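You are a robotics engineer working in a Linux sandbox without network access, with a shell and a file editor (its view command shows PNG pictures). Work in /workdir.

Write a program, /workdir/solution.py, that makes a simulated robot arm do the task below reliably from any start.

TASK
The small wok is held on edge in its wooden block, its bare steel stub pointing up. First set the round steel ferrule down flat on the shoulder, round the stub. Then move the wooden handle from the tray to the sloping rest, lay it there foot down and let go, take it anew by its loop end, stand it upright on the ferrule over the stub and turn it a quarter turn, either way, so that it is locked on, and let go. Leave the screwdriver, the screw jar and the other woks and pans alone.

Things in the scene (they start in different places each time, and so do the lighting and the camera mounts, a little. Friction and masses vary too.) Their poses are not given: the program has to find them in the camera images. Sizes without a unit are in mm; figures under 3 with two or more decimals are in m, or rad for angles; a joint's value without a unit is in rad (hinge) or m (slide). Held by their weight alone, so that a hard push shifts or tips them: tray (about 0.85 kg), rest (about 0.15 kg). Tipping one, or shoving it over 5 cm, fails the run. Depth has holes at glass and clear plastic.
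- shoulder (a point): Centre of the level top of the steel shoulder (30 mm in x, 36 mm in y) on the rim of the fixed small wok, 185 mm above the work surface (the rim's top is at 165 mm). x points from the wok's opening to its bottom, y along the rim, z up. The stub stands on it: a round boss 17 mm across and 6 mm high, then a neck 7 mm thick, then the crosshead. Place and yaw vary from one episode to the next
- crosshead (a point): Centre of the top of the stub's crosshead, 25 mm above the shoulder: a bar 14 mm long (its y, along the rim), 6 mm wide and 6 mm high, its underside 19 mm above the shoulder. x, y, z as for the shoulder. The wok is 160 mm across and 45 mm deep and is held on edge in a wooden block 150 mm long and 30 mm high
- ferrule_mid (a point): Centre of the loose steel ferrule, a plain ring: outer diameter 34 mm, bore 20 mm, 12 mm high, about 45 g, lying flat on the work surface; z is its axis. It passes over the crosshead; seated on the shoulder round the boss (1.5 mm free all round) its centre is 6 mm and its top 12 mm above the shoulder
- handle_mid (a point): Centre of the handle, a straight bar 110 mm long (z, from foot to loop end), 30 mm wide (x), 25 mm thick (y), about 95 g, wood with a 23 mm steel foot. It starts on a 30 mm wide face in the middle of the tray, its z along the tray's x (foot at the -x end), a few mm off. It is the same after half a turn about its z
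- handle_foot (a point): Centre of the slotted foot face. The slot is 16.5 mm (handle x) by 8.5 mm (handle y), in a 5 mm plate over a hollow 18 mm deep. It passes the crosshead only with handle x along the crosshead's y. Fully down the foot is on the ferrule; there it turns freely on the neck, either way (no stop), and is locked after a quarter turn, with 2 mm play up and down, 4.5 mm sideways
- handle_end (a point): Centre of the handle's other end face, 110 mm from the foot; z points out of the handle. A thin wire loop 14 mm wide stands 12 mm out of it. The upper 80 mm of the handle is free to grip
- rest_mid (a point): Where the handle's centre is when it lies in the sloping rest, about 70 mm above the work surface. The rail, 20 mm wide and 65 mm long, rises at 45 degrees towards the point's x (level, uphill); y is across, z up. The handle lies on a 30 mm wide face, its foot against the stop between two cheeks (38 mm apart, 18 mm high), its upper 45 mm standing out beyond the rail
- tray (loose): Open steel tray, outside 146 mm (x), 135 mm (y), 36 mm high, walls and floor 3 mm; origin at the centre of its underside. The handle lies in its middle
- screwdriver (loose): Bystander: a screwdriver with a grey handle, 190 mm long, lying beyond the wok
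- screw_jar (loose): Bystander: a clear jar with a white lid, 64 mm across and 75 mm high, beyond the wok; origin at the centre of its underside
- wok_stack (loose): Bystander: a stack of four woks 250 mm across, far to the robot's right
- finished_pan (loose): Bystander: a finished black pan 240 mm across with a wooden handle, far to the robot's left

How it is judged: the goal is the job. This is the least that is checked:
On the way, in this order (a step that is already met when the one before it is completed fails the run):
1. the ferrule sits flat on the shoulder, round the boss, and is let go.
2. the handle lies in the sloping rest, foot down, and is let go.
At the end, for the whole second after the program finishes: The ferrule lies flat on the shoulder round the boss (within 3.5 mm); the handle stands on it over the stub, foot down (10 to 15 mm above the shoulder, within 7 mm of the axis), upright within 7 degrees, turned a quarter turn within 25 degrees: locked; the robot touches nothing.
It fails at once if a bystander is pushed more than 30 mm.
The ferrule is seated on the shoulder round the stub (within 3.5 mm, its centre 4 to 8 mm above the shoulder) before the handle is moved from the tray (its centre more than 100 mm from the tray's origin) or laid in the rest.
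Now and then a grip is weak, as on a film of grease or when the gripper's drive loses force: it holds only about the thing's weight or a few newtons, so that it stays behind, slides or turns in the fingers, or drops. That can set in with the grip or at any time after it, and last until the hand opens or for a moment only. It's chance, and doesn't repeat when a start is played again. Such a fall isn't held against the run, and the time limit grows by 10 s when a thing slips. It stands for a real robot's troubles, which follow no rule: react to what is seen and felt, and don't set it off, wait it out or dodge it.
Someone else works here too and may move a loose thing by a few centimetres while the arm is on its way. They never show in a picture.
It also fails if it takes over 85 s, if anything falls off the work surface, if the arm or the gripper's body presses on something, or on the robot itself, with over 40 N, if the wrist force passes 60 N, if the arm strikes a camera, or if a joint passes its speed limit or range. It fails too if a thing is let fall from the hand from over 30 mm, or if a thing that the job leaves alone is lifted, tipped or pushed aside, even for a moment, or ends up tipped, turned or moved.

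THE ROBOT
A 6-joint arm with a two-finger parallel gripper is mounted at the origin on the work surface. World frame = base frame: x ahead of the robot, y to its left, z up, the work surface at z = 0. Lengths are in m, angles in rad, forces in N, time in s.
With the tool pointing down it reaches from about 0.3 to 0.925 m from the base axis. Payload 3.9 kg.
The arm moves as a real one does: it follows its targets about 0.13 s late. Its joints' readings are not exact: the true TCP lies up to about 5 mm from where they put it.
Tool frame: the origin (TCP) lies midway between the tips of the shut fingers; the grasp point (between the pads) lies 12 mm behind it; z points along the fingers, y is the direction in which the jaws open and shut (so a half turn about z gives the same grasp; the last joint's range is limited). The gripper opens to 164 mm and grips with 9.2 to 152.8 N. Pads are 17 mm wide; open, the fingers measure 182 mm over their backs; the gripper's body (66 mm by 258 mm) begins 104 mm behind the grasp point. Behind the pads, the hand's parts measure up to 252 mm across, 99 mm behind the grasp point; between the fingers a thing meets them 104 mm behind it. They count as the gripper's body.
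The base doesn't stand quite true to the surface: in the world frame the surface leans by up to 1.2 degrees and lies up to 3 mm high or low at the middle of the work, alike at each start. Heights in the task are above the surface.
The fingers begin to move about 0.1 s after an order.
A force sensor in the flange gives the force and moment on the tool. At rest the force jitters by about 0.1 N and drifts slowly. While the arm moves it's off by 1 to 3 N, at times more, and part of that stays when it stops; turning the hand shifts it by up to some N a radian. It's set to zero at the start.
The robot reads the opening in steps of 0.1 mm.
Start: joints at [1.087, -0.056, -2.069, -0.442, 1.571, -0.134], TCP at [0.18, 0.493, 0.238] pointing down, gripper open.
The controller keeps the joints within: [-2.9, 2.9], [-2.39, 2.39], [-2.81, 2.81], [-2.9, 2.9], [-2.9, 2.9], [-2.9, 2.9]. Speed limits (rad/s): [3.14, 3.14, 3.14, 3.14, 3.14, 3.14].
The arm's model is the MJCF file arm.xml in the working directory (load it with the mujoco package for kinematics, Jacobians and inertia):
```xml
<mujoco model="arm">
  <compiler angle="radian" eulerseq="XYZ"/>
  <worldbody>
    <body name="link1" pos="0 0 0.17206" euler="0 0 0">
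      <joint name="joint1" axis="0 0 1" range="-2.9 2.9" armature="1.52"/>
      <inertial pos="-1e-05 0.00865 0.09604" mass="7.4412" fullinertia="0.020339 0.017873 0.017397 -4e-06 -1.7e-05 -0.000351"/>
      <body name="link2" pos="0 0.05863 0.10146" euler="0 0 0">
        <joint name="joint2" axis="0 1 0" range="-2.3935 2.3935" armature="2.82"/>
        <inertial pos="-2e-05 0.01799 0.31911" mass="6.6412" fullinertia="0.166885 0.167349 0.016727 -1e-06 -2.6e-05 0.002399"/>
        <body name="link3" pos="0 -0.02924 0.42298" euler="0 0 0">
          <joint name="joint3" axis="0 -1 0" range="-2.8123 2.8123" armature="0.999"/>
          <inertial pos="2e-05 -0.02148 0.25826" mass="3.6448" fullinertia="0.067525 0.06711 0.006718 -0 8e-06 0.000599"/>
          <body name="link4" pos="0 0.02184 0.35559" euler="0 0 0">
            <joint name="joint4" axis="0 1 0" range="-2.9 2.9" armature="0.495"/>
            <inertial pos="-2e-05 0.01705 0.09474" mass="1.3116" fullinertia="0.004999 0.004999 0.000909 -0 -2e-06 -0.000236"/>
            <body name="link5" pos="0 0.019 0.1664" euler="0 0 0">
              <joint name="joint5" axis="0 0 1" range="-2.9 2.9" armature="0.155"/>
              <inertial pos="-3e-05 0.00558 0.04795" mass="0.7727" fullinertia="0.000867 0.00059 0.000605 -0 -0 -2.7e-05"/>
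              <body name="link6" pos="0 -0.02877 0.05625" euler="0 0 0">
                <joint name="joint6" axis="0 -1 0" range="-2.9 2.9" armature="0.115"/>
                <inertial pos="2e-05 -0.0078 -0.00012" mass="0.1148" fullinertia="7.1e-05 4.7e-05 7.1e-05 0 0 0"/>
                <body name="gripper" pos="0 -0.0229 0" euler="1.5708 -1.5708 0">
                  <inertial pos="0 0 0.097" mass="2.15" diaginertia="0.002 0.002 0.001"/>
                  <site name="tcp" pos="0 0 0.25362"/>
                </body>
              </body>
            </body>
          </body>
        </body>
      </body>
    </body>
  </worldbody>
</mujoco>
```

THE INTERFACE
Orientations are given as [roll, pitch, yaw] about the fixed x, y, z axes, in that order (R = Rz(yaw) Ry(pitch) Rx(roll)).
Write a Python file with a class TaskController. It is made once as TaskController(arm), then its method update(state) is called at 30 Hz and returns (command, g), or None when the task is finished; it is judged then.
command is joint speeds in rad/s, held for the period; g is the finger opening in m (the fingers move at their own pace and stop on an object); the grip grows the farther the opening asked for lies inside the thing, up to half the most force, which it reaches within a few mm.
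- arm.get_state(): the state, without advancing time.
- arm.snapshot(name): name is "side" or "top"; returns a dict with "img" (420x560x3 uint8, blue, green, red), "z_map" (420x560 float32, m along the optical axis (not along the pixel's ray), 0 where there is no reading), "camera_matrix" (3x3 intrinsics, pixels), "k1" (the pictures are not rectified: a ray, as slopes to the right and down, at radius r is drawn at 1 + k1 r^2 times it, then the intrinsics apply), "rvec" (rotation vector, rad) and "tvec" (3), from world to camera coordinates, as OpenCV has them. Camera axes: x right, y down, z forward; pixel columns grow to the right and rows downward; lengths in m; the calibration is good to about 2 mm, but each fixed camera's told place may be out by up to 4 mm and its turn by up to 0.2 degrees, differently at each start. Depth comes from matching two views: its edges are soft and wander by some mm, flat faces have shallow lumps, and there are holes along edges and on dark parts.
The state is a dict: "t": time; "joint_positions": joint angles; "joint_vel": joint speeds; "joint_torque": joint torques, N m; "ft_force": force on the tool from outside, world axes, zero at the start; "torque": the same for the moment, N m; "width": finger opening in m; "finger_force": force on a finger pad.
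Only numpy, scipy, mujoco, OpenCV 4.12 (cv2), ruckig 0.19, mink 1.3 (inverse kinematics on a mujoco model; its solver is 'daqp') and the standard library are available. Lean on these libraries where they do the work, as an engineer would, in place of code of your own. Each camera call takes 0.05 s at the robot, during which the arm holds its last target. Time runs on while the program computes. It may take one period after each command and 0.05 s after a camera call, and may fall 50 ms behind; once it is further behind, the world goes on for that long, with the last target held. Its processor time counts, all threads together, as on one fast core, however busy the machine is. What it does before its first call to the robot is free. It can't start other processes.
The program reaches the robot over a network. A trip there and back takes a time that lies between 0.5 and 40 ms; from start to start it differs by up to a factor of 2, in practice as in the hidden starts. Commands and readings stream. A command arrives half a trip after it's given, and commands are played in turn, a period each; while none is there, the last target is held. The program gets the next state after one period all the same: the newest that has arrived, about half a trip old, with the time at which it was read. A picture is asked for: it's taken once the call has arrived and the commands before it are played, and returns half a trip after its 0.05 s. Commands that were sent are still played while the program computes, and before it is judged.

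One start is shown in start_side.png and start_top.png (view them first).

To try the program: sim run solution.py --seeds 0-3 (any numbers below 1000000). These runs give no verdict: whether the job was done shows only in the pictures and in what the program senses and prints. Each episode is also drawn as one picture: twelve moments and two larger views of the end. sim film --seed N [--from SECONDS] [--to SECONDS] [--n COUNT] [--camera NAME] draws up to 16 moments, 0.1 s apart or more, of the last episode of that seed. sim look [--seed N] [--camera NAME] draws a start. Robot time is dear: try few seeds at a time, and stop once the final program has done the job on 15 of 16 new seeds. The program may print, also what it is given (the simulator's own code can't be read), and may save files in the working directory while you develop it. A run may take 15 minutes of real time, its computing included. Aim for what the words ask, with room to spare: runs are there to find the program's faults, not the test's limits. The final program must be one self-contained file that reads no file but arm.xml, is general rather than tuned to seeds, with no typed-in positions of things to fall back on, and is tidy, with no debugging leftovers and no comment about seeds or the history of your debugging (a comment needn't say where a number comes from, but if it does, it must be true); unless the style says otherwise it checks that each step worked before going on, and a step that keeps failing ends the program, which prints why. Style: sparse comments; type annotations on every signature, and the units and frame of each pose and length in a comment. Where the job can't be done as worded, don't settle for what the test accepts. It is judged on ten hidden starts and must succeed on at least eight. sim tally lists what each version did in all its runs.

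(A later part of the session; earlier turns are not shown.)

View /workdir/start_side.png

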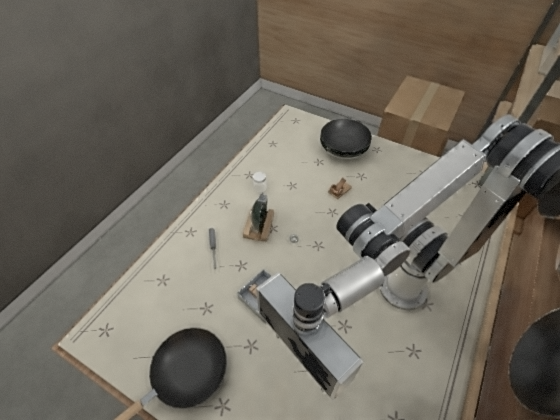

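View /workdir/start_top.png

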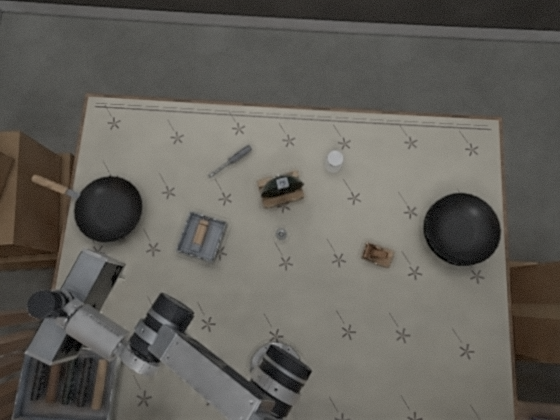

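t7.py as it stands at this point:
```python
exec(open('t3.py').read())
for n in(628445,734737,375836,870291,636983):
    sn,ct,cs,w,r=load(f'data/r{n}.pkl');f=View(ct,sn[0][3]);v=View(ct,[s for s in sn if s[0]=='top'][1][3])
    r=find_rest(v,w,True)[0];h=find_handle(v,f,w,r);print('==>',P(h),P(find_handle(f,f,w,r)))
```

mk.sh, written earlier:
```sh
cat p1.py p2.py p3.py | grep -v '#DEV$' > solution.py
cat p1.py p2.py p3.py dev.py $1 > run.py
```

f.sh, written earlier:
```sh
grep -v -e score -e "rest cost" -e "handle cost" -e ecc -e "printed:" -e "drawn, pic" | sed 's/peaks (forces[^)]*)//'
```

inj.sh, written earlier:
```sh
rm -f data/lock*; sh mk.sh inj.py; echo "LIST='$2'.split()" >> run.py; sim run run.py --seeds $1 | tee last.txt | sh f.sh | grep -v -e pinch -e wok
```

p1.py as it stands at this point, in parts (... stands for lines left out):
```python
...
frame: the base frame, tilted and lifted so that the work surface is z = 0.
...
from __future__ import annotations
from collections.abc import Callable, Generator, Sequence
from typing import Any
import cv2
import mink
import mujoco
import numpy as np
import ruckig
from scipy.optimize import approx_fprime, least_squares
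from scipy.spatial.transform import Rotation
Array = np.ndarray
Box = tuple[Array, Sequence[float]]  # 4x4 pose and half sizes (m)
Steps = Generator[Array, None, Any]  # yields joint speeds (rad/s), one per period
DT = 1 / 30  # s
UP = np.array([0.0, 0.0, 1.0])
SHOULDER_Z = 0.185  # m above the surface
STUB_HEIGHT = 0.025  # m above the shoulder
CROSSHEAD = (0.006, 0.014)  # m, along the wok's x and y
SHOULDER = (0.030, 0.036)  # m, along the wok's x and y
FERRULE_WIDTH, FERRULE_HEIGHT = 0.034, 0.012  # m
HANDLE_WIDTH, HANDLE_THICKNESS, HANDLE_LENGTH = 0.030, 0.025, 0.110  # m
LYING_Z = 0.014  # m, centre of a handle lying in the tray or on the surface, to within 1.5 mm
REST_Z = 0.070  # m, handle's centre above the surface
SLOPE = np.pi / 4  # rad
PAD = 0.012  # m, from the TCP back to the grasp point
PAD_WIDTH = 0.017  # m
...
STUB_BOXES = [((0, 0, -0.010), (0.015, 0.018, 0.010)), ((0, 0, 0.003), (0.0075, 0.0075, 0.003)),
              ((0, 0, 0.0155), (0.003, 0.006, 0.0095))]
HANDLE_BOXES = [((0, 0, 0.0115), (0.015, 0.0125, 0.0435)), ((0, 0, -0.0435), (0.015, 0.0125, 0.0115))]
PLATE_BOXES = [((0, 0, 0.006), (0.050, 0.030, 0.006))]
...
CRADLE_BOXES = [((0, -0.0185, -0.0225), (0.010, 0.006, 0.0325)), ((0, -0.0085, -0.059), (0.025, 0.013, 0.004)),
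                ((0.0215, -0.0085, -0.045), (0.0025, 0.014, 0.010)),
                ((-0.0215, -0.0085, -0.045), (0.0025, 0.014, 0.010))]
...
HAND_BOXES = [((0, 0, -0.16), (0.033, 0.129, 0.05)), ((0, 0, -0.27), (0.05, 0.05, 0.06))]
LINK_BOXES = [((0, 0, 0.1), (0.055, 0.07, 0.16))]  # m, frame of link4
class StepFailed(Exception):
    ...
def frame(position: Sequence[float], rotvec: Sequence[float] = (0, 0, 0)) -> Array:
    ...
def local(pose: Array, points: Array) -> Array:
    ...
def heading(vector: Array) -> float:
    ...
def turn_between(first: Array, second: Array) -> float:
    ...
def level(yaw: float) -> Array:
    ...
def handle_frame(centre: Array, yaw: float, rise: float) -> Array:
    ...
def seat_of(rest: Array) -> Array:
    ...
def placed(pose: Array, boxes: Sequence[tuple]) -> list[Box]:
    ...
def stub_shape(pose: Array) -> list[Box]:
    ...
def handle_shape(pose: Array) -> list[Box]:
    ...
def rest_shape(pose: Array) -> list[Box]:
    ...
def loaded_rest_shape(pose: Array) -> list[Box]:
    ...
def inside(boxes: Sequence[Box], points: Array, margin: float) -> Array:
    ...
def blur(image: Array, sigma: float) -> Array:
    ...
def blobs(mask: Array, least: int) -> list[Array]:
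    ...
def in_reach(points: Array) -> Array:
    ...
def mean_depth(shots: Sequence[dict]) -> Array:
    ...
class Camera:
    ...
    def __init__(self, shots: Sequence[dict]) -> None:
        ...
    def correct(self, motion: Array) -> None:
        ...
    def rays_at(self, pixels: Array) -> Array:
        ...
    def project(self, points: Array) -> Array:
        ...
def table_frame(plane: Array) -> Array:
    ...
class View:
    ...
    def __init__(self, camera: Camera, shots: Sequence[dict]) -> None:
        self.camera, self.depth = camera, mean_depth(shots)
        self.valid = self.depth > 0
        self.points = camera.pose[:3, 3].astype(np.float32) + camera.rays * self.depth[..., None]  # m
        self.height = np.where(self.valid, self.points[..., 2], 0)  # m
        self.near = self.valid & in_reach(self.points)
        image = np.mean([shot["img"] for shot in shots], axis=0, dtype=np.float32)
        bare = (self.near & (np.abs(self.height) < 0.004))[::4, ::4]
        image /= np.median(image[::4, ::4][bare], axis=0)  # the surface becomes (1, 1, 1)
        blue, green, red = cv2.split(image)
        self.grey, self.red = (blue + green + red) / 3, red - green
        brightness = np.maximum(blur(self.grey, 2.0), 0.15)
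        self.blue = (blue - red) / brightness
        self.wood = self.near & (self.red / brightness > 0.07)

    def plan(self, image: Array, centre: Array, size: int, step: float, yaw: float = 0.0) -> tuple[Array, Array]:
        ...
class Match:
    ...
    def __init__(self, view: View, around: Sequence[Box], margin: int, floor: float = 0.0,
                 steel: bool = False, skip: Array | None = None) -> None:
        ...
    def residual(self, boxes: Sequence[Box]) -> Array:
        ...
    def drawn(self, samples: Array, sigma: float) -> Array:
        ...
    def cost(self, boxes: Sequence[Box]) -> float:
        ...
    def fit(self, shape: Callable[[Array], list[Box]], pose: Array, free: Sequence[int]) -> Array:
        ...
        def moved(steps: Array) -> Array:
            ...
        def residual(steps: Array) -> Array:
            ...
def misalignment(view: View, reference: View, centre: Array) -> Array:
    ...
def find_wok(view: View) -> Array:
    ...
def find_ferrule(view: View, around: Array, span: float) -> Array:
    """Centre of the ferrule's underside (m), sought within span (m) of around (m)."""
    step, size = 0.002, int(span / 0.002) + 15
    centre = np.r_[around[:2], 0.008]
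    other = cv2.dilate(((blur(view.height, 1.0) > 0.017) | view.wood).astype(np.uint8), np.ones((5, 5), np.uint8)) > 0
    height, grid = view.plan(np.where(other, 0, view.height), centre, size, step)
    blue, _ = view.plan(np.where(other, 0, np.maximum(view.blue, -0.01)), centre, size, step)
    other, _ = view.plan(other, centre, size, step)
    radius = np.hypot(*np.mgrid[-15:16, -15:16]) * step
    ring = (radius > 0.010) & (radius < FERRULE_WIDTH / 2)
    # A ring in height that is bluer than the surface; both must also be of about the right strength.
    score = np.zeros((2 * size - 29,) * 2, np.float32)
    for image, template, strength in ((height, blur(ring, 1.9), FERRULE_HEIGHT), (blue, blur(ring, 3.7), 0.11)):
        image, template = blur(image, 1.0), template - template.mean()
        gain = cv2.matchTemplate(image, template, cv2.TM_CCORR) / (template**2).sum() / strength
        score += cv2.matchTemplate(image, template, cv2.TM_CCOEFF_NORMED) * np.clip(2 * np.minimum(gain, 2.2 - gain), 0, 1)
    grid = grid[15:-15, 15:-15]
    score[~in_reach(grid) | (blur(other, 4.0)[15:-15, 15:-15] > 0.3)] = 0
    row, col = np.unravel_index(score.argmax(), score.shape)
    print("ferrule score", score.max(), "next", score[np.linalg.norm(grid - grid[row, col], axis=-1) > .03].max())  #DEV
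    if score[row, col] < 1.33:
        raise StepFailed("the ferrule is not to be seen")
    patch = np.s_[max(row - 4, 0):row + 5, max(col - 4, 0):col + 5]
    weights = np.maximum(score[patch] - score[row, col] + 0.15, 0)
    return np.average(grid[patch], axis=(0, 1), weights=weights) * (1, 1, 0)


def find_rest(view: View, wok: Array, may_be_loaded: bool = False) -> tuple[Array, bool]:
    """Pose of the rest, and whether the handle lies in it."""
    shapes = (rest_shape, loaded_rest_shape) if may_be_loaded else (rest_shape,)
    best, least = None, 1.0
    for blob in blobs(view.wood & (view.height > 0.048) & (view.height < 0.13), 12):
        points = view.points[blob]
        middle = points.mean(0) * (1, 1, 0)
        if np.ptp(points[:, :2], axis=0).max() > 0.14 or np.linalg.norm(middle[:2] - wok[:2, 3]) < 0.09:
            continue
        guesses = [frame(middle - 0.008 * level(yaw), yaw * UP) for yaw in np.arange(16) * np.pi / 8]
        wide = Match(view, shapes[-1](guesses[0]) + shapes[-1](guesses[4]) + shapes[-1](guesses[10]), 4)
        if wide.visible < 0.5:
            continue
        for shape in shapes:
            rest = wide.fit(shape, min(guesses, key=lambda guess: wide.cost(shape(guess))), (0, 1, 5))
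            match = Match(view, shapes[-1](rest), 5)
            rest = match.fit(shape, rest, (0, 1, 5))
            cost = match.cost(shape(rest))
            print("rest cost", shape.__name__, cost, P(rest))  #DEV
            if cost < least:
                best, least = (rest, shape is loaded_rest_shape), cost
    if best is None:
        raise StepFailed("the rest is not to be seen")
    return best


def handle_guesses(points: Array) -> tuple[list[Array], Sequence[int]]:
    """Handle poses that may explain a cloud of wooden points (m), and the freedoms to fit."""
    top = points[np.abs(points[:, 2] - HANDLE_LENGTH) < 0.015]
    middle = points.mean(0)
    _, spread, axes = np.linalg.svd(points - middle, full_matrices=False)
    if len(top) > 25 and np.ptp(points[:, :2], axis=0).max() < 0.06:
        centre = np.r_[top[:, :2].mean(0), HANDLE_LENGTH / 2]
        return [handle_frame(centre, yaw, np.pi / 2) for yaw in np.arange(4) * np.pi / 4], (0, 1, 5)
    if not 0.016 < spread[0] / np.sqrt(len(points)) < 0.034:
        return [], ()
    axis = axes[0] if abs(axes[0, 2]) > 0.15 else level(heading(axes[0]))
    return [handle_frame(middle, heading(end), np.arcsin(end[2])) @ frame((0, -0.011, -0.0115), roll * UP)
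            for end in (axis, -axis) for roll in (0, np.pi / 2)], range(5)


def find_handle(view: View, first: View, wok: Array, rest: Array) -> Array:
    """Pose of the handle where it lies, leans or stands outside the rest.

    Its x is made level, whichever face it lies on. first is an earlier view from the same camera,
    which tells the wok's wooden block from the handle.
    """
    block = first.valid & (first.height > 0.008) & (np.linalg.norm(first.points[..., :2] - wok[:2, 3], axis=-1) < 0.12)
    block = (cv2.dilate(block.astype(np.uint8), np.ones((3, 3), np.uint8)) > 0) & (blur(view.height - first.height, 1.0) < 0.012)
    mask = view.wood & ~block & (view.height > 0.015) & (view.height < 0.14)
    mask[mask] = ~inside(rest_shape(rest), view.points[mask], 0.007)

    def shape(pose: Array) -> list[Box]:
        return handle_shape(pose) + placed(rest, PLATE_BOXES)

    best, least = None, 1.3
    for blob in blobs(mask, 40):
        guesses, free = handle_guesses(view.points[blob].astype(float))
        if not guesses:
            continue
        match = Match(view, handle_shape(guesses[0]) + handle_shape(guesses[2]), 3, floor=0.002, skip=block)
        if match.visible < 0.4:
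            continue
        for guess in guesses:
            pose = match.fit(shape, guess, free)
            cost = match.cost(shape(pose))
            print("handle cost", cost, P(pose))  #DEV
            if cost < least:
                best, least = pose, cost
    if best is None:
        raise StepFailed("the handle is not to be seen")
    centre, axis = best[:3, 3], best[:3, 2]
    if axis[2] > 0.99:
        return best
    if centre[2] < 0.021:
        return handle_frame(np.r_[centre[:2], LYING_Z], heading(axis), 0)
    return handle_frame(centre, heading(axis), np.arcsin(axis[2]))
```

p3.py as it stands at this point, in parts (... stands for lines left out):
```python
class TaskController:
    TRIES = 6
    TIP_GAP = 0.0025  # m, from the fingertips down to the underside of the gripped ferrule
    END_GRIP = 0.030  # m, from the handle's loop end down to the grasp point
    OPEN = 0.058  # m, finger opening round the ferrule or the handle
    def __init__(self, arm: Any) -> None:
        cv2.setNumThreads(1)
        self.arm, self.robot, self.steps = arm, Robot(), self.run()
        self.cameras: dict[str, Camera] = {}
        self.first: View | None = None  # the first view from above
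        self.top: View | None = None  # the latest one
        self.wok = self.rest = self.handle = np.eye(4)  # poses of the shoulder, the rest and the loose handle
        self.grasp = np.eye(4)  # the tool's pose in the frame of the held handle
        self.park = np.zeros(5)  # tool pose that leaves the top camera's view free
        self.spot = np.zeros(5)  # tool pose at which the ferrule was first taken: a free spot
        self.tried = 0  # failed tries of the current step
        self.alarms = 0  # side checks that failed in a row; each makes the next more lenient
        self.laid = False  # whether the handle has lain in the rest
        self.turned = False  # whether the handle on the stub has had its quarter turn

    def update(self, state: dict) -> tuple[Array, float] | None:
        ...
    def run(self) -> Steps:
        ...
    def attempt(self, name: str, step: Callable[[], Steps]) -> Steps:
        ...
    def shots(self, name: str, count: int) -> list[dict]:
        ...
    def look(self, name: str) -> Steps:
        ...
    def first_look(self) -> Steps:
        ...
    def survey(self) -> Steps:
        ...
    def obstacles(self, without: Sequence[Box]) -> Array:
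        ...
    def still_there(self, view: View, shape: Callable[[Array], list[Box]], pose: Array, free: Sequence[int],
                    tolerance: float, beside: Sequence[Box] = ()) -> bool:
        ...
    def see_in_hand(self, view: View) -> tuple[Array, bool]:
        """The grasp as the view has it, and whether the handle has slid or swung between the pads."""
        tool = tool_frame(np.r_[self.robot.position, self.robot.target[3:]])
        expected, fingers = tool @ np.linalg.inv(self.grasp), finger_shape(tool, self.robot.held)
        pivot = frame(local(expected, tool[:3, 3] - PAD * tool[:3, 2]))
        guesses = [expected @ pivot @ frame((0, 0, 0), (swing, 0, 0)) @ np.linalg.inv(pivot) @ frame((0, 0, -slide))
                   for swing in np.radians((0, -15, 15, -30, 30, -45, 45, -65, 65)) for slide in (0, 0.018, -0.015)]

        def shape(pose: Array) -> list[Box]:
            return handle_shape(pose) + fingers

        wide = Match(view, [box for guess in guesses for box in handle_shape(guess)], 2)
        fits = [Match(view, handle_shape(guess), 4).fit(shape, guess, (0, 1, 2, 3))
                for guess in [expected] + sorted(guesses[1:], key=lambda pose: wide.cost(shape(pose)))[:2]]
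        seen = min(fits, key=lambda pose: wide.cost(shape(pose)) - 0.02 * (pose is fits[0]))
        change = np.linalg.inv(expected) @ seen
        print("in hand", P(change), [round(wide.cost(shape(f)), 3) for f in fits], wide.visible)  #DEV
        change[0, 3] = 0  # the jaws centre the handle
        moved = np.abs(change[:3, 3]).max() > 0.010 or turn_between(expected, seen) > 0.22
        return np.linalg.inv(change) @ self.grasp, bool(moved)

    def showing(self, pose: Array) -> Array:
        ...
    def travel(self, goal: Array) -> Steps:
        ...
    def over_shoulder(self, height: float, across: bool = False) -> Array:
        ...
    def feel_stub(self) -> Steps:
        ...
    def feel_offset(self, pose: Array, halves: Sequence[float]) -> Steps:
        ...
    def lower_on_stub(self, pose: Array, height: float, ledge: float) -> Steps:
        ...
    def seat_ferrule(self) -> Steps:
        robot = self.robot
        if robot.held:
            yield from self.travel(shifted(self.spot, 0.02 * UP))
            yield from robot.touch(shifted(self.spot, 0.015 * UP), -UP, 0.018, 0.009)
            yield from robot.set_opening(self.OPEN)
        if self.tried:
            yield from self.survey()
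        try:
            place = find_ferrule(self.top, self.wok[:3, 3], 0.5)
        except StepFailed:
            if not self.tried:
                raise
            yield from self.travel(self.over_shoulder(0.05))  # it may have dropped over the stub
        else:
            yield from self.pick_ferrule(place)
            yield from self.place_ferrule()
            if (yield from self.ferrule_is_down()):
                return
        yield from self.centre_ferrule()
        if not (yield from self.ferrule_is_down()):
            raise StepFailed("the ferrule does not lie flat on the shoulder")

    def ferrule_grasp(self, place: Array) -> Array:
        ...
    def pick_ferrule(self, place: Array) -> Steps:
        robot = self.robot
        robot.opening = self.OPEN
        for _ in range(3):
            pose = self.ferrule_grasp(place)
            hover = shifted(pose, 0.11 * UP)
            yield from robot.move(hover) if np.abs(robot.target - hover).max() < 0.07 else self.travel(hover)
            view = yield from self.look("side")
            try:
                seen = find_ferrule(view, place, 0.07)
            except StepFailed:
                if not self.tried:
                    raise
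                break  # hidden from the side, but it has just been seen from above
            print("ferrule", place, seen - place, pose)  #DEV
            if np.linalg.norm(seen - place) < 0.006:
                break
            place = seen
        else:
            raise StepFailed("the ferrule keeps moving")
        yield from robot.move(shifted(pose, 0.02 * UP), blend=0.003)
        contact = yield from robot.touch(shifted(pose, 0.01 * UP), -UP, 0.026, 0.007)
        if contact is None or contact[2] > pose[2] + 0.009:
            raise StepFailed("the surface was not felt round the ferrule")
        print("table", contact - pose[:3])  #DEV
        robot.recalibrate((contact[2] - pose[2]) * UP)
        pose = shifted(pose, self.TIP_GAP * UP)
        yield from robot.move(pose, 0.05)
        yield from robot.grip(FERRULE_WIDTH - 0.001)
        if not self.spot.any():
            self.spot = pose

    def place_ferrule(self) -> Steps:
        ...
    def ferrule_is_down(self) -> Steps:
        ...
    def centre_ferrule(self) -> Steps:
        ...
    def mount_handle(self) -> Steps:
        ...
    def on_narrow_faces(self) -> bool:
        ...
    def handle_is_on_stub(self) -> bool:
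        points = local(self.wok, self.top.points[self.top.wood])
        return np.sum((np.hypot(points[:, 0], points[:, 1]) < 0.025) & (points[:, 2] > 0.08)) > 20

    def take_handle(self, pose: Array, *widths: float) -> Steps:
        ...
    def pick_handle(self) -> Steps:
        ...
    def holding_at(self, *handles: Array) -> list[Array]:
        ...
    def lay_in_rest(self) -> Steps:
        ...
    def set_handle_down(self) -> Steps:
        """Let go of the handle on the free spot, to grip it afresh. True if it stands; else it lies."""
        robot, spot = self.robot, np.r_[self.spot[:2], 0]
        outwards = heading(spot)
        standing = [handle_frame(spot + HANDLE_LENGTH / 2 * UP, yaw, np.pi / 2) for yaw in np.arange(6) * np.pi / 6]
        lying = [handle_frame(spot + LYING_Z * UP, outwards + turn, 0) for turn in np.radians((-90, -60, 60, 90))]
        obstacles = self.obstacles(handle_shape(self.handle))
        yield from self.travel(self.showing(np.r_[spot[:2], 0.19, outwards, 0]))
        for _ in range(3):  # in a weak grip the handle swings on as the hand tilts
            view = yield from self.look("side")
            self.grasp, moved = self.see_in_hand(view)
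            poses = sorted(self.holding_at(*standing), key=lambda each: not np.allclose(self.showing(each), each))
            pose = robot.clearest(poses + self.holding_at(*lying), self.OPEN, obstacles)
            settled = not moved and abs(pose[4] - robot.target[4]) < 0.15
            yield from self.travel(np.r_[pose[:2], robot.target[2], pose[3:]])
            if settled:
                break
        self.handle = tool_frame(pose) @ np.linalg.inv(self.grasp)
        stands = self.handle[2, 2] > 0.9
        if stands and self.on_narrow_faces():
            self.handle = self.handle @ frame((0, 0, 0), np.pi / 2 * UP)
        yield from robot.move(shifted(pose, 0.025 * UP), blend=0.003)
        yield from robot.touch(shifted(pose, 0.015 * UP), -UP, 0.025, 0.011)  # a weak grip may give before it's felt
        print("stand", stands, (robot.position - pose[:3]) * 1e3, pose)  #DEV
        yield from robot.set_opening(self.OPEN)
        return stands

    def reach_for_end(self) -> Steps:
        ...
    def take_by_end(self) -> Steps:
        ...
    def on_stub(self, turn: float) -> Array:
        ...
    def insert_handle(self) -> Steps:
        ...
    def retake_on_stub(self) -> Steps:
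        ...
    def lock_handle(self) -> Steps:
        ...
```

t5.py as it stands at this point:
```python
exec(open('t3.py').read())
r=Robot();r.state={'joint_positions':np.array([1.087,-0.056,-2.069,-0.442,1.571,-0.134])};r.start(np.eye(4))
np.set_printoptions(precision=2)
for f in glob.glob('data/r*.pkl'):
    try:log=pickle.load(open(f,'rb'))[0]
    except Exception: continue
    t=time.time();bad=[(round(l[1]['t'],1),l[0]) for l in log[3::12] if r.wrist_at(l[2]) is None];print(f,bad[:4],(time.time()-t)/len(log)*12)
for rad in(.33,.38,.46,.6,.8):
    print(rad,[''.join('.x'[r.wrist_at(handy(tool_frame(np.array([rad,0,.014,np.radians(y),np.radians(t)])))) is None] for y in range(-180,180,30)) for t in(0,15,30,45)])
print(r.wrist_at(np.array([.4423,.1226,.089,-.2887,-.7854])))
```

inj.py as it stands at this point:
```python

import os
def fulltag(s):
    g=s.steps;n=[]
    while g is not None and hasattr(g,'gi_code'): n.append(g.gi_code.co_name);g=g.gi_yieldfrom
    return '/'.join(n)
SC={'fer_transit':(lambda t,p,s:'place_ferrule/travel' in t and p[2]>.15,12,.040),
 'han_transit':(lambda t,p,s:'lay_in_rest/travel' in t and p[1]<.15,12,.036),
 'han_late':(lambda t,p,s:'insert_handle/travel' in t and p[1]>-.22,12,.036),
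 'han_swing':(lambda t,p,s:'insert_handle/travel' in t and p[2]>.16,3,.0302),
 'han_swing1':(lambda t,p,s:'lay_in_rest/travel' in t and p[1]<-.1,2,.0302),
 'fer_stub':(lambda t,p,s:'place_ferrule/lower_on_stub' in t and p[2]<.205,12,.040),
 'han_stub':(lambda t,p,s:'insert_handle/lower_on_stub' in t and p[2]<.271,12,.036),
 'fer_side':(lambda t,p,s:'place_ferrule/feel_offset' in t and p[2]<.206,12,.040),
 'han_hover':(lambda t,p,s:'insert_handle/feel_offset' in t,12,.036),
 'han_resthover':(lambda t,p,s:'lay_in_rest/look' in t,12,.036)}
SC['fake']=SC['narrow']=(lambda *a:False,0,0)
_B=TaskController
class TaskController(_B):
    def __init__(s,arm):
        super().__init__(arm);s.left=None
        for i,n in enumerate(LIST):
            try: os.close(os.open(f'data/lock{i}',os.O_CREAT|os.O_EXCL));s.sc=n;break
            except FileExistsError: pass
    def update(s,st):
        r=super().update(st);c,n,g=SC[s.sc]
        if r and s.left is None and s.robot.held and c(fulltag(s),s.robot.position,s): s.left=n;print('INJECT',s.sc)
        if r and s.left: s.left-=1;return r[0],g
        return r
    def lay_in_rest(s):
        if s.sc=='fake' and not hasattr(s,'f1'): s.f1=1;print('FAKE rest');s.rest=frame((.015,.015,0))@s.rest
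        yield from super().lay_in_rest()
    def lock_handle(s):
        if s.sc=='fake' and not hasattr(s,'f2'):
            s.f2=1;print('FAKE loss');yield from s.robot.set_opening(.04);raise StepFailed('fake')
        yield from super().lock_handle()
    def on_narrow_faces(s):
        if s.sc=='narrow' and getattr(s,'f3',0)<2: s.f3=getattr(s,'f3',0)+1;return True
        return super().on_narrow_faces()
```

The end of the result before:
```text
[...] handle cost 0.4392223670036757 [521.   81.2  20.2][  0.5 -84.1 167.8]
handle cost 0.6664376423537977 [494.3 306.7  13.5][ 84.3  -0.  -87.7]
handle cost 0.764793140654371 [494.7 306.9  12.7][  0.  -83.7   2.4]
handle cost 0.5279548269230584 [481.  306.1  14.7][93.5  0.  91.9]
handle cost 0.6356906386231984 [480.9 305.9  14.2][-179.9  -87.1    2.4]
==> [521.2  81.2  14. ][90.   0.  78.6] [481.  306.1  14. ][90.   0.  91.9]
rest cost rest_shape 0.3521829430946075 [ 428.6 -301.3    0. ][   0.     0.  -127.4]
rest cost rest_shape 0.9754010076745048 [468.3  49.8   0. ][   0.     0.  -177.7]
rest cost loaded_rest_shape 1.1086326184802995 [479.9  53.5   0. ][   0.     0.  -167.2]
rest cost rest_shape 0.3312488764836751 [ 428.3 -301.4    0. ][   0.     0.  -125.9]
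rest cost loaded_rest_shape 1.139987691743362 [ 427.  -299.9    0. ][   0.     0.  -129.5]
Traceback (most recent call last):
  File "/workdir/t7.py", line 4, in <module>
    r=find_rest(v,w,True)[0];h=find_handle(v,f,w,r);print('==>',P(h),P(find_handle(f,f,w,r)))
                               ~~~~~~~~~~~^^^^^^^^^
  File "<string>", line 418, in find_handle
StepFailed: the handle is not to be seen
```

```bash
cd /workdir; cat > t8.py <<'E'
exec(open('t3.py').read())
sn,ct,cs,w,r=load('data/r734737.pkl');v=View(ct,[s for s in sn if s[0]=='top'][1][3])
u,k=ct.project(np.array([.468,.05,.08])).astype(int);np.set_printoptions(linewidth=200)
print((v.height*1e3).astype(int)[k-10:k+10,u-8:u+8]);print(v.wood.astype(int)[k-10:k+10,u-8:u+8])
E
OMP_NUM_THREADS=1 python t8.py
```

```text
rest cost rest_shape 0.3521829430946075 [ 428.6 -301.3    0. ][   0.     0.  -127.4]
ecc 0.8895916047726424
[[ -1   0  -1  -3  -3  -3   2   0   1   2   0   2   1  -2   0   0]
 [  0   1  -1  -2  -3  -1   0  -5  -1   2   0  -2  -3   0   1   1]
 [  2   0   0   0   0  -1   0   4   0  -1   4   0   1   0  -3   0]
 [ -3   1   0   0  -2  -1   0   1   1   4   0   1  -1   0  -3   0]
 [ -2   0   0  -1  -2   2  -1   2  12  11   7   0   0   0  -2   0]
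 [ -6   0  -2  -3   1   2  10  20  26  32  18   2  -5   0  -2   0]
 [ -3   0  -2   1   7  17  28  36  66  61  44  14   2   0  -3  -3]
 [  0   1   6  10  29  48  71  77  90  89  64  28   3  -1  -5  -1]
 [  5   0   3  27  76  87  91  99 103 102  80  50  11   1  -5  -2]
 [  0   0   6  39  81  97 105 108 113 110  93  80  27   6  -1  -2]
 [ -2   0   4  30  72  99 108 111 110 108 104  84  71  18   3   0]
 [ -3  -2   2  22  66  94 107 110 115 112 109 101  83  69  17   2]
 [  1   1   0  12  32  83 102 105 109 112 111 105  99  79  38  13]
 [ -4   0   1   3  25  70  98 105 109 108 110 109 104  89   0  22]
 [ -1  -2   0   2  21  52  86 102 106 106 106 103  96  82  38  28]
 [ -1   0   0   4  11  33  70  96 100 102  97  93  87  74  32  19]
 [  0   0  -2   0   9  17  45  70  81  87  83  72  62  51  34  15]
 [ -2   0   0   0   3   9  30  54  68  69  60  56  42  34  15   8]
 [ -3   1   0  -1   3   4  10  31  40  42  35  30  23  13   6   2]
 [  1  -3  -1   2  -3   1   0  11  25  20  18   9   7   5   1  -4]]
[[0 0 0 0 0 0 0 0 0 0 0 0 0 0 0 0]
 [0 0 0 0 0 0 0 0 0 0 0 0 0 0 0 0]
 [0 0 0 0 0 0 0 0 0 0 0 0 0 0 0 0]
 [0 0 0 0 0 0 0 0 0 0 0 0 0 0 0 0]
 [0 0 0 0 0 0 0 0 0 0 0 0 0 0 0 0]
 [0 0 0 0 0 0 0 0 0 0 0 0 0 0 0 0]
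 [0 0 0 0 0 0 0 0 0 0 0 0 0 0 0 0]
 [0 0 0 0 0 0 0 0 0 0 0 0 0 0 0 0]
 [0 0 0 0 0 0 0 0 0 0 0 0 0 0 0 0]
 [0 0 0 0 0 0 0 1 1 1 0 0 0 0 0 0]
 [0 0 0 0 0 0 1 1 1 1 1 0 0 0 0 0]
 [0 0 0 0 0 0 1 1 1 1 1 1 0 0 0 0]
 [0 0 0 0 0 0 1 1 1 1 1 1 0 0 0 0]
 [0 0 0 0 0 0 1 1 1 1 1 1 0 0 0 0]
 [0 0 0 0 0 0 1 1 1 1 1 1 0 0 0 0]
 [0 0 0 0 0 0 0 1 1 1 1 0 0 0 0 0]
 [0 0 0 0 0 0 0 0 1 1 0 0 0 0 0 0]
 [0 0 0 0 0 0 0 0 0 0 0 0 0 0 0 0]
 [0 0 0 0 0 0 0 0 0 0 0 0 0 0 0 0]
 [0 0 0 0 0 0 0 0 0 0 0 0 0 0 0 0]]
```

```bash
cd /workdir; python - <<'E'
s=open('p1.py').read()
s=s.replace("brightness > 0.07","brightness > 0.05").replace("blobs(mask, 40)","blobs(mask, 30)").replace("len(top) > 25","len(top) > 20").replace("centre[2] < 0.021","centre[2] < 0.019")
open('p1.py','w').write(s)
s=open('p3.py').read()
s=s.replace("self.top.points[self.top.wood])","self.top.points[self.top.valid])").replace("(points[:, 2] > 0.08)) > 20","(np.abs(points[:, 2] - HANDLE_LENGTH) < 0.04)) > 20")
open('p3.py','w').write(s)
E
sh mk.sh; OMP_NUM_THREADS=1 python t7.py | grep -e "==>" -e Error -e Failed
cat > t9.py <<'E'
exec(open('t3.py').read())
pr=print
for f in sorted(glob.glob('data/r*.pkl')):
    msgs=[];print=lambda *a:msgs.append(a)
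    t=time.time();sn,ct,cs,w,r=load(f);v=View(ct,sn[0][3]);find_ferrule(v,w[:3,3],.5);h=find_handle(v,v,w,r)
    hc=sorted(m[1] for m in msgs if m[0]=='handle cost');flip=min(m[1] for m in msgs if m[0]=='handle cost' and float(m[2].split('[')[1].split()[0])>h[0,3]*1e3+5)
    pr(f[5:],'%.2fs'%(time.time()-t),'rest',[round(m[2],2) for m in msgs if m[0]=='rest cost'],'fer',[(round(float(m[1]),2),round(float(m[3]),2)) for m in msgs if m[0]=='ferrule score'],'handle n=%d %.2f flipped %.2f'%(len(hc),hc[0],flip),P(h))
E
OMP_NUM_THREADS=1 python t9.py
```

```text
==> [520.8  81.3  20. ][84.8  0.  78.7] [481.3 306.   14. ][90.  -0.  92.1]
==> [462.9  50.1  55. ][   0.     0.  -149.2] [441.7 311.6  14. ][90.   0.  73.5]
==> [ 563.5 -145.5   14. ][90.   0.  78.4] [435.2 264.6  14. ][ 90.    0.  112.9]
==> [ 365.3 -265.4   14. ][ 90.    0.  -67.7] [448.2 321.4  14. ][90.   0.  67.7]
==> [430.5 -75.1  14. ][90.  -0.  41.7] [436.5 286.4  14. ][90.   0.  83.6]
r146127.pkl 0.68s rest [0.26] fer [(1.87, 1.05)] handle n=4 0.36 flipped 0.54 [391.3 298.7  14. ][90.   0.  66.2]
r172671.pkl 0.48s rest [0.37] fer [(1.71, 1.15)] handle n=4 0.46 flipped 0.61 [411.8 313.3  14. ][90.   0.  92.2]
r247987.pkl 0.49s rest [0.32] fer [(1.81, 0.97)] handle n=4 0.53 flipped 0.68 [429.4 277.6  14. ][ 90.    0.  111.6]
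r248669.pkl 0.53s rest [0.32] fer [(1.76, 1.0)] handle n=4 0.45 flipped 0.64 [421.1 256.3  14. ][ 90.    0.  120.4]
r313221.pkl 0.93s rest [0.31] fer [(1.74, 1.03)] handle n=4 0.45 flipped 0.60 [441.  304.7  14. ][ 90.    0.  103.2]
r3189.pkl 0.50s rest [0.31] fer [(1.88, 1.09)] handle n=4 0.50 flipped 0.66 [408.  313.1  14. ][ 90.   0. 108.]
r344437.pkl 0.47s rest [0.34] fer [(1.85, 0.96)] handle n=4 0.60 flipped 0.75 [427.4 319.9  14. ][ 90.    0.  110.3]
r375836.pkl 0.59s rest [0.31] fer [(1.82, 0.98)] handle n=4 0.56 flipped 0.79 [435.2 264.6  14. ][ 90.    0.  112.9]
r434298.pkl 0.61s rest [0.32] fer [(1.82, 0.93)] handle n=4 0.49 flipped 0.70 [392.5 298.2  14. ][90.   0.  95.2]
r500193.pkl 0.65s rest [0.33] fer [(1.81, 1.02)] handle n=4 0.60 flipped 0.77 [450.4 324.3  14. ][ 90.   -0.  115.2]
r628445.pkl 0.52s rest [0.38] fer [(1.76, 0.95)] handle n=4 0.52 flipped 0.66 [481.3 306.   14. ][90.  -0.  92.1]
r636983.pkl 0.58s rest [0.29] fer [(1.82, 1.06)] handle n=4 0.48 flipped 0.65 [436.5 286.4  14. ][90.   0.  83.6]
r646168.pkl 0.53s rest [0.31] fer [(1.82, 0.95)] handle n=4 0.49 flipped 0.68 [464.5 279.4  14. ][90.  -0.  83.2]
r665450.pkl 0.70s rest [0.29] fer [(1.85, 1.02)] handle n=8 0.46 flipped 0.63 [389.6 315.7  14. ][90.   0.  70.5]
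r734737.pkl 0.47s rest [0.35] fer [(1.77, 0.98)] handle n=4 0.40 flipped 0.60 [441.7 311.6  14. ][90.   0.  73.5]
r740109.pkl 0.54s rest [0.33] fer [(1.8, 1.03)] handle n=4 0.60 flipped 0.77 [450.5 324.7  14. ][ 90.    0.  115.2]
r752890.pkl 0.54s rest [0.32] fer [(1.76, 1.0)] handle n=4 0.45 flipped 0.64 [421.1 256.3  14. ][ 90.    0.  120.4]
r800263.pkl 0.51s rest [0.3] fer [(1.88, 1.11)] handle n=4 0.44 flipped 0.65 [473.1 311.9  14. ][90.   0.  83.5]
r839335.pkl 0.59s rest [0.26] fer [(1.87, 1.05)] handle n=4 0.36 flipped 0.54 [391.3 298.7  14. ][90.   0.  66.2]
r870291.pkl 0.52s rest [0.34] fer [(1.87, 0.98)] handle n=4 0.48 flipped 0.67 [448.2 321.4  14. ][90.   0.  67.7]
r925593.pkl 1.05s rest [0.3] fer [(1.84, 0.96)] handle n=4 0.51 flipped 0.71 [464.5 279.9  14. ][90.   0.  82.6]
r954098.pkl 0.68s rest [0.35] fer [(1.72, 1.07)] handle n=4 0.53 flipped 0.71 [411.5 277.3  14. ][90.   0.  70.3]
```

```bash
cd /workdir; cat > t8.py <<'E'
exec(open('t3.py').read())
sn,ct,cs,w,r=load('data/r665450.pkl');v=View(ct,sn[0][3]);find_handle(v,v,w,r)
E
python t8.py; sh inj.sh 20 fake; grep pinch last.txt; sh inj.sh 23 narrow; sh inj.sh 18 han_hover
```

```text
rest cost rest_shape 0.2943539562430247 [ 441.8 -285.5    0. ][   0.     0.  -118.3]
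ecc 0.891895157901988
handle cost 1.2248758993411784 [590.1 596.   23.1][ 91.5  -2.5 -14.6]
handle cost 1.2720043015032825 [590.9 597.5  23.7][-136.9  -85.3 -146. ]
handle cost 1.2436762086530766 [580.6 578.1  20.6][ 80.4   1.5 148.1]
handle cost 1.3140224443986583 [587.5 581.3  22.8][  48.4  -87.5 -159.8]
handle cost 0.6342589286127679 [404.8 310.5  14.8][  84.7    0.  -108.9]
handle cost 0.7111213521527465 [404.7 310.8  15. ][  0.8 -84.3 -19.1]
handle cost 0.45587771654210096 [389.6 315.7  16. ][90.1 -0.  70.5]
handle cost 0.5382323331447786 [389.3 315.4  16.1][-179.5  -89.9  -19.4]
seed 20: ran (70.89 s, 1.42 s of it while the program computed)
  : {'wrist_N': 24.24, 'joint_speed': 0.7}; upsets: ['ferrule was moved 26 mm at 2.4 s']
    [10.9] ferrule [ 0.4527 -0.1046  0.    ] [-0.0198  0.0163  0.    ] [ 0.4527 -0.1046  0.     -0.4549  0.    ]
    [11.7] ferrule [ 0.4329 -0.0882  0.    ] [-0.     -0.0005  0.    ] [ 0.4329 -0.0882  0.     -0.4674  0.    ]
    [15.6] table [ 0.0001  0.0001 -0.0057]
    [16.2] grip 0.0315 76.3836
    [22.1] offset 0 0.0048
    [26.9] lower (0, 0) [ 0.2038 -0.0077 -1.2623]
    [27.9] ferrule down True 0.0271
    [28.0] pick [421.4 256.5  14. ][ 90.    0.  120.4] [0.4141 0.2522 0.014  0.5304 0.7854]
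    [30.2] confirm handle_shape [-1.8  0.   1.9][ 0.  -1.3  0. ] cost 0.55 vis 0.75
    [31.7] grip 0.0295 76.1583
    [31.7] FAKE rest
    [34.5] in hand [ 4.5  3.2 -0.4][-1.5  0.   0. ] [1.071, 1.068, 1.082] 0.6883
    [34.5] confirm rest_shape [18.2 -1.   0. ][ 0.   0.  -1.4] cost 0.45 vis 0.97
    [40.5] in hand [ 5.5  1.4 -2.5][ 1.2  0.  -0. ] [1.065, 1.078, 1.079] 0.7099
    [40.5] confirm rest_shape [-3.   2.3  0. ][ 0.   0.  -0.6] cost 0.42 vis 0.97
    [43.9] rest contact [ 0.0336 -0.021  -1.395 ]
    [45.7] confirm handle_shape [ 2.1  4.5 -1.2][4.3 0.  0. ] cost 0.60 vis 1.00
    [47.1] grip 0.0296 75.9542
    [49.5] in hand [ 2.5  1.8 -1.2][0.9 0.  0. ] [0.773, 0.841, 0.793] 0.8854
    [54.3] offset 0 0.0033
    [56.7] offset 1 0.0007
    [59.9] lower (0, 0) [0.0277 0.031  2.3572]
    [60.0] FAKE loss
    [60.2] 60.2 s: could not mount the handle: fake.
    [65.9] grip 0.0295 75.9592
    [68.3] pull [-0.1864  0.1986  2.1177]
    [69.6] Done: the ferrule is seated and the handle is locked on.
    [69.6] data/r55295.pkl
1 run
    [5.0] pinch 0.0017 0.0296 28.7749 -0.0006 -8.0747
    [8.7] pinch 0.0018 0.0356 28.0019 -0.0001 -0.1099
seed 23: ran (78.95 s, 1.59 s of it while the program computed)
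  : {'wrist_N': 21.49, 'joint_speed': 0.85}; upsets: ['ferrule was moved 27 mm at 1.6 s']
    [11.0] ferrule [0.4399 0.0323 0.    ] [0.0242 0.0164 0.    ] [ 0.4399  0.0323  0.     -0.4055  0.    ]
    [11.8] ferrule [0.4641 0.0487 0.    ] [-0.0003 -0.0002  0.    ] [ 0.4641  0.0487  0.     -0.3704  0.    ]
    [15.0] table [ 0.0001 -0.     -0.0008]
    [15.6] grip 0.0325 76.3986
    [21.0] offset 0 0.0015
    [25.7] lower (0, 0) [ 0.1286  0.1598 -1.3235]
    [26.8] ferrule down True 0.0271
    [26.9] pick [441.5 311.6  14. ][90.   0.  73.6] [ 0.4334  0.314   0.014  -0.2871  0.7854]
    [29.0] confirm handle_shape [-1.1  0.   0.5][ 0.  -0.9  0. ] cost 0.81 vis 0.84
    [30.5] grip 0.0294 76.3689
    [32.4] in hand [-0.4 -1.1  1.1][0.9 0.  0. ] [0.708, 0.899, 0.704] 0.7118
    [33.9] in hand [1.7 8.5 1.5][0.6 0.  0. ] [0.757, 0.769, 0.945] 0.3561
    [36.9] stand True [0.2059 0.211  4.8288] [ 0.4676  0.0426  0.0446 -1.0472 -0.8118]
    [37.3] pick [464.1  48.7  55. ][  0.  -0. 120.] [0.4658 0.0497 0.0437 0.5236 0.3491]
    [39.5] confirm handle_shape [-4.7  0.   4.6][0.  3.9 0. ] cost 0.67 vis 0.75
    [41.0] grip 0.0245 76.3021
    [42.7] in hand [-0.8  1.   0.2][2. 0. 0.] [0.709, 0.905, 0.724] 0.7114
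    [43.8] in hand [ 0.3 -1.6  1.2][ 1.1  0.  -0. ] [0.743, 0.817, 0.757] 0.9364
    [47.3] stand True [-0.1416 -0.013   1.7773] [ 0.4665  0.0473  0.0432 -0.5236  0.2942]
    [47.7] pick [464.1  48.7  55. ][ -0.   0. 150.] [ 0.4641  0.0487  0.0465  1.0472 -0.7854]
    [49.8] confirm handle_shape [-1.5  0.   1.5][-0.   2.3 -0. ] cost 0.69 vis 0.97
    [51.3] grip 0.0294 76.3428
    [55.1] in hand [ 1.2 -2.6  3.3][5.7 0.  0. ] [1.193, 1.205, 1.198] 0.6985
    [55.1] confirm rest_shape [-1.3  4.5  0. ][0.  0.  5.5] cost 0.46 vis 0.97
    [58.0] rest contact [ 0.1197 -0.0711  1.3574]
    [59.9] confirm handle_shape [0.7 0.7 0.9][1.8 0.  0. ] cost 0.71 vis 1.00
    [61.2] grip 0.0298 75.2635
    [63.7] in hand [-2.1  2.2  0.3][ 0.7  0.  -0. ] [0.99, 1.069, 1.081] 0.8925
    [68.3] offset 0 0.0028
    [70.8] offset 1 0.0015
    [74.2] lower (0, 0) [ 0.2121 -0.0282  0.8341]
    [76.3] pull [ 0.3395 -0.3772  0.7287]
    [77.7] Done: the ferrule is seated and the handle is locked on.
    [77.7] data/r434631.pkl
1 run
seed 18: ran (61.8 s, 2.56 s of it while the program computed)
  : {'wrist_N': 16.48, 'joint_speed': 0.63}; upsets: ['ferrule was moved 35 mm at 10.2 s']
    [10.8] ferrule [0.4492 0.0352 0.    ] [0.0345 0.0166 0.    ] [ 0.4492  0.0352  0.     -0.4048  0.    ]
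    [11.7] ferrule [0.4837 0.0517 0.    ] [ 0.001  -0.0015  0.    ] [ 0.4837  0.0517  0.     -0.3595  0.    ]
    [14.8] table [0.0001 0.     0.0002]
    [15.4] grip 0.0315 76.3858
    [21.1] offset 0 0.0037
    [25.8] lower (0, 0) [ 0.162   0.0513 -1.2988]
    [26.9] ferrule down True 0.0271
    [27.0] pick [480.5 306.   14. ][90.   0.  91.9] [0.472  0.3057 0.014  0.0332 0.7854]
    [29.1] confirm handle_shape [0.9 0.  0.3][0.  2.1 0. ] cost 0.63 vis 0.79
    [30.6] grip 0.0294 76.2375
    [30.6] WEAK force 42.8627 lay_in_rest/travel/move
    [33.1] in hand [-0.5 -6.  -0.5][ 3.3  0.  -0. ] [1.283, 1.3, 1.345] 0.8355
    [33.1] confirm rest_shape [-0.4 -1.9  0. ][ 0.   0.  -2.8] cost 0.38 vis 0.92
    [36.0] rest contact [ 0.2419 -0.0862  1.48  ]
    [37.8] confirm handle_shape [-3.2 -3.   3.7][1.4 0.  0. ] cost 0.57 vis 1.00
    [39.2] grip 0.0296 76.1192
    [41.4] in hand [-0.   2.8  5.5][ 1.7  0.  -0. ] [0.971, 0.979, 1.067] 0.8856
    [41.4] INJECT han_hover
    [41.8] WEAK force 0.0 insert_handle/feel_offset/move
    [42.6] 42.6 s: could not mount the handle: the thing slipped out of the fingers.
    [44.8] pick [513.2  44.6  21.6][80.7  0.  94.5] [0.5107 0.0444 0.0173 0.079  0.0998]
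    [47.8] confirm handle_shape [-1.   0.   1.7][-0.  -2.7  0. ] cost 0.39 vis 0.76
    [49.3] grip 0.0294 76.3859
    [52.4] in hand [-4.4  8.4 -4.5][-21.1   0.    0. ] [1.348, 1.311, 1.519] 0.3584
    [52.4] 52.4 s: could not mount the handle: the handle has shifted in the fingers.
    [55.1] in hand [-2.3 -0.6 -2.6][-1.2  0.   0. ] [0.893, 0.874, 0.886] 0.7038
    [55.1] 55.1 s: could not mount the handle: there is no room for the hand.
    [56.8] in hand [-1.6  0.7  0.4][ 0.4  0.  -0. ] [0.786, 0.786, 0.805] 0.7265
    [56.8] 56.8 s: could not mount the handle: there is no room for the hand.
    [58.5] in hand [-1.   0.9 -0.2][-0.8  0.  -0. ] [0.813, 0.898, 0.828] 0.7239
    [58.5] 58.5 s: could not mount the handle: there is no room for the hand.
    [60.2] in hand [-0.3  0.3 -0.1][3.5 0.  0. ] [0.897, 0.919, 0.89] 0.7358
    [60.2] 60.2 s: could not mount the handle: there is no room for the hand.
    [60.5] Giving up: 6 tries to mount the handle failed.
    [60.5] data/r586271.pkl
1 run
```

```bash
cd /workdir; python - <<'E'
s=open('p1.py').read()
s=s.replace("best, least = None, 1.3","best, least = None, 0.95").replace("best, least = None, 1.0","best, least = None, 0.9")
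open('p1.py','w').write(s)
s=open('p3.py').read()
s=s.replace('''        fits = [Match(view''','''        if wide.visible < 0.45:
            return self.grasp, False
        fits = [Match(view''')
i=s.index('        robot, spot = self.robot, np.r_[self.spot');j=s.index('        yield from self.travel(self.showing(np.r_[spot')
s=s[:i]+'''        robot, obstacles = self.robot, self.obstacles(handle_shape(self.handle))
        spots = [radius * level(yaw) for radius in (0.41, 0.45, 0.49) for yaw in np.radians(np.arange(-30, 31, 3))]
        spot = max(spots, key=lambda each: np.min(np.linalg.norm(obstacles[:, :2] - each[:2], axis=1) - obstacles[:, 2] / 3))
        outwards = heading(spot)
        standing = [handle_frame(spot + HANDLE_LENGTH / 2 * UP, yaw, np.pi / 2) for yaw in np.arange(6) * np.pi / 6]
        lying = [handle_frame(spot + LYING_Z * UP, outwards + turn, 0) for turn in np.radians(np.arange(-90, 91, 30))]
'''+s[j:]
s=s.replace("on the free spot, to grip","on a free spot, to grip")
s=s.replace('''        if not self.spot.any():
            self.spot = pose
''','''        self.ferrule_source = pose
''').replace("self.spot = np.zeros(5)  # tool pose at which the ferrule was first taken: a free spot","self.ferrule_source = np.zeros(5)  # tool pose at which the ferrule was taken").replace("shifted(self.spot,","shifted(self.ferrule_source,")
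open('p3.py','w').write(s)
s=open('inj.py').read()
s=s.replace("SC['fake']=","SC['flat']=SC['fake']=")
s+='''    def pick_handle(s):
        yield from super().pick_handle()
        if s.sc=='flat' and not hasattr(s,'f4'):
            s.f4=1;yield from s.robot.move(shifted(s.robot.target,.1*UP))
            h=s.holding_at;s.holding_at=lambda *a:[] if a[0][2,2]>.9 and len(a)>1 else h(*a)
            raise StepFailed('FAKE flat')
    def feel_offset(s,pose,halves):
        if s.sc=='flat' and not hasattr(s,'f5'): s.f5=1;raise StepFailed('FAKE put back')
        return (yield from super().feel_offset(pose,halves))
'''
open('inj.py','w').write(s)
E
grep -n "self.spot" p3.py; sh inj.sh 18 han_hover; sh inj.sh 24 flat
```

```text
seed 18: ran (50.86 s, 3.03 s of it while the program computed)
  : {'wrist_N': 16.05, 'joint_speed': 0.63}; upsets: ['ferrule was moved 35 mm at 10.2 s']
    [10.8] ferrule [0.4492 0.0352 0.    ] [0.0345 0.0174 0.    ] [ 0.4492  0.0352  0.     -0.4056  0.    ]
    [11.7] ferrule [0.4837 0.0525 0.    ] [-0.0004 -0.0023  0.    ] [ 0.4837  0.0525  0.     -0.3598  0.    ]
    [14.8] table [0.0001 0.     0.0002]
    [15.4] grip 0.0315 76.3853
    [21.1] offset 0 0.0036
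    [25.8] lower (0, 0) [ 0.1435  0.0029 -1.3212]
    [26.9] ferrule down True 0.0271
    [27.0] pick [480.5 306.   14. ][90.   0.  91.9] [0.472  0.3057 0.014  0.0332 0.7854]
    [29.1] confirm handle_shape [0.4 0.  0.3][0. 1. 0.] cost 0.66 vis 0.80
    [30.6] grip 0.0294 76.2389
    [33.1] in hand [-2.7 -2.4 -2. ][-3.1  0.   0. ] [1.326, 1.367, 1.357] 0.8347
    [33.1] confirm rest_shape [-0.4 -1.9  0. ][ 0.   0.  -3.1] cost 0.37 vis 0.92
    [36.0] rest contact [ 0.2097 -0.0417  1.414 ]
    [37.9] confirm handle_shape [-3.6 -0.5  2.5][-0.5  0.   0. ] cost 0.53 vis 1.00
    [39.2] grip 0.0296 75.9021
    [41.5] in hand [-2.3  4.2  1. ][-1.6  0.  -0. ] [1.037, 1.087, 1.049] 0.8878
    [41.5] INJECT han_hover
    [41.9] WEAK force 0.0 feel_offset/feel_offset/move
    [42.6] 42.6 s: could not mount the handle: the thing slipped out of the fingers.
    [44.8] 44.8 s: could not mount the handle: there is no room for the hand.
    [45.9] 45.9 s: could not mount the handle: there is no room for the hand.
    [47.3] 47.3 s: could not mount the handle: there is no room for the hand.
    [48.3] 48.3 s: could not mount the handle: there is no room for the hand.
    [49.2] 49.2 s: could not mount the handle: there is no room for the hand.
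    [49.6] Giving up: 6 tries to mount the handle failed.
    [49.6] data/r542074.pkl
1 run
seed 24: ran (81.58 s, 2.18 s of it while the program computed)
  : {'wrist_N': 23.9, 'joint_speed': 0.84}; upsets: ['ferrule was moved 35 mm at 2.7 s']
    [11.3] ferrule [ 0.4177 -0.0281  0.    ] [-0.0287 -0.0156  0.    ] [ 0.4177 -0.0281  0.     -0.489   0.    ]
    [12.2] ferrule [ 0.389  -0.0438  0.    ] [-0.0003  0.0006  0.    ] [ 0.389  -0.0438  0.     -0.5256  0.    ]
    [15.3] table [ 0.      0.0001 -0.0004]
    [15.9] grip 0.0325 76.399
    [17.3] 17.3 s: could not seat the ferrule: FAKE put back.
    [26.9] ferrule [ 0.3857 -0.042   0.    ] [-0.0009 -0.0026  0.    ] [ 0.3857 -0.042   0.     -0.5284  0.    ]
    [29.9] table [0.     0.0001 0.    ]
    [30.5] grip 0.0325 76.3982
    [35.9] offset 0 0.0004
    [40.7] lower (0, 0) [ 0.2439  0.0181 -1.8142]
    [41.8] ferrule down True 0.0271
    [41.9] pick [431.7 295.4  14. ][90.   0.  66.6] [ 0.4239  0.2988  0.014  -0.408   0.7854]
    [44.0] confirm handle_shape [-1.4  0.   1.4][ 0.  -0.1  0. ] cost 0.58 vis 0.83
    [45.5] grip 0.0294 76.382
    [46.1] 46.1 s: could not mount the handle: FAKE flat.
    [47.8] in hand [-2.5  2.2  2.3][-2.3  0.   0. ] [1.234, 1.297, 1.248] 0.7429
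    [49.3] in hand [0.5 1.1 0.4][1.1 0.  0. ] [1.166, 1.181, 1.164] 1.0
    [52.8] stand False [-0.219   0.0654  1.6739] [ 0.4011 -0.0542  0.0115 -1.2043  0.8066]
    [53.2] pick [405.  -64.1  14. ][90.  0. 21.] [ 0.4019 -0.0562  0.014  -1.2043  0.7854]
    [54.6] confirm handle_shape [-1.1  0.  -0.4][0.  2.6 0. ] cost 0.35 vis 0.97
    [56.1] grip 0.0293 76.3999
    [58.1] in hand [ 0.4 -2.7  0.7][-4.5  0.   0. ] [1.221, 1.199, 1.196] 0.7269
    [58.1] confirm rest_shape [-0.2  1.2  0. ][ 0.   0.  -3.3] cost 0.46 vis 0.95
    [60.9] rest contact [ 0.3649 -0.345   3.6577]
    [62.8] confirm handle_shape [-0.   0.1 -0.1][-0.1  0.   0. ] cost 0.54 vis 1.00
    [64.1] grip 0.0296 75.7296
    [66.6] in hand [-1.8  0.2 -0.4][ 1.6  0.  -0. ] [0.762, 0.802, 0.852] 0.8914
    [71.2] offset 0 0.003
    [73.5] offset 1 0.0013
    [76.8] lower (0, 0) [ 0.1317 -0.006   1.3155]
    [79.0] pull [ 0.3026 -0.3827  0.7078]
    [80.3] Done: the ferrule is seated and the handle is locked on.
    [80.3] data/r291623.pkl
1 run
```

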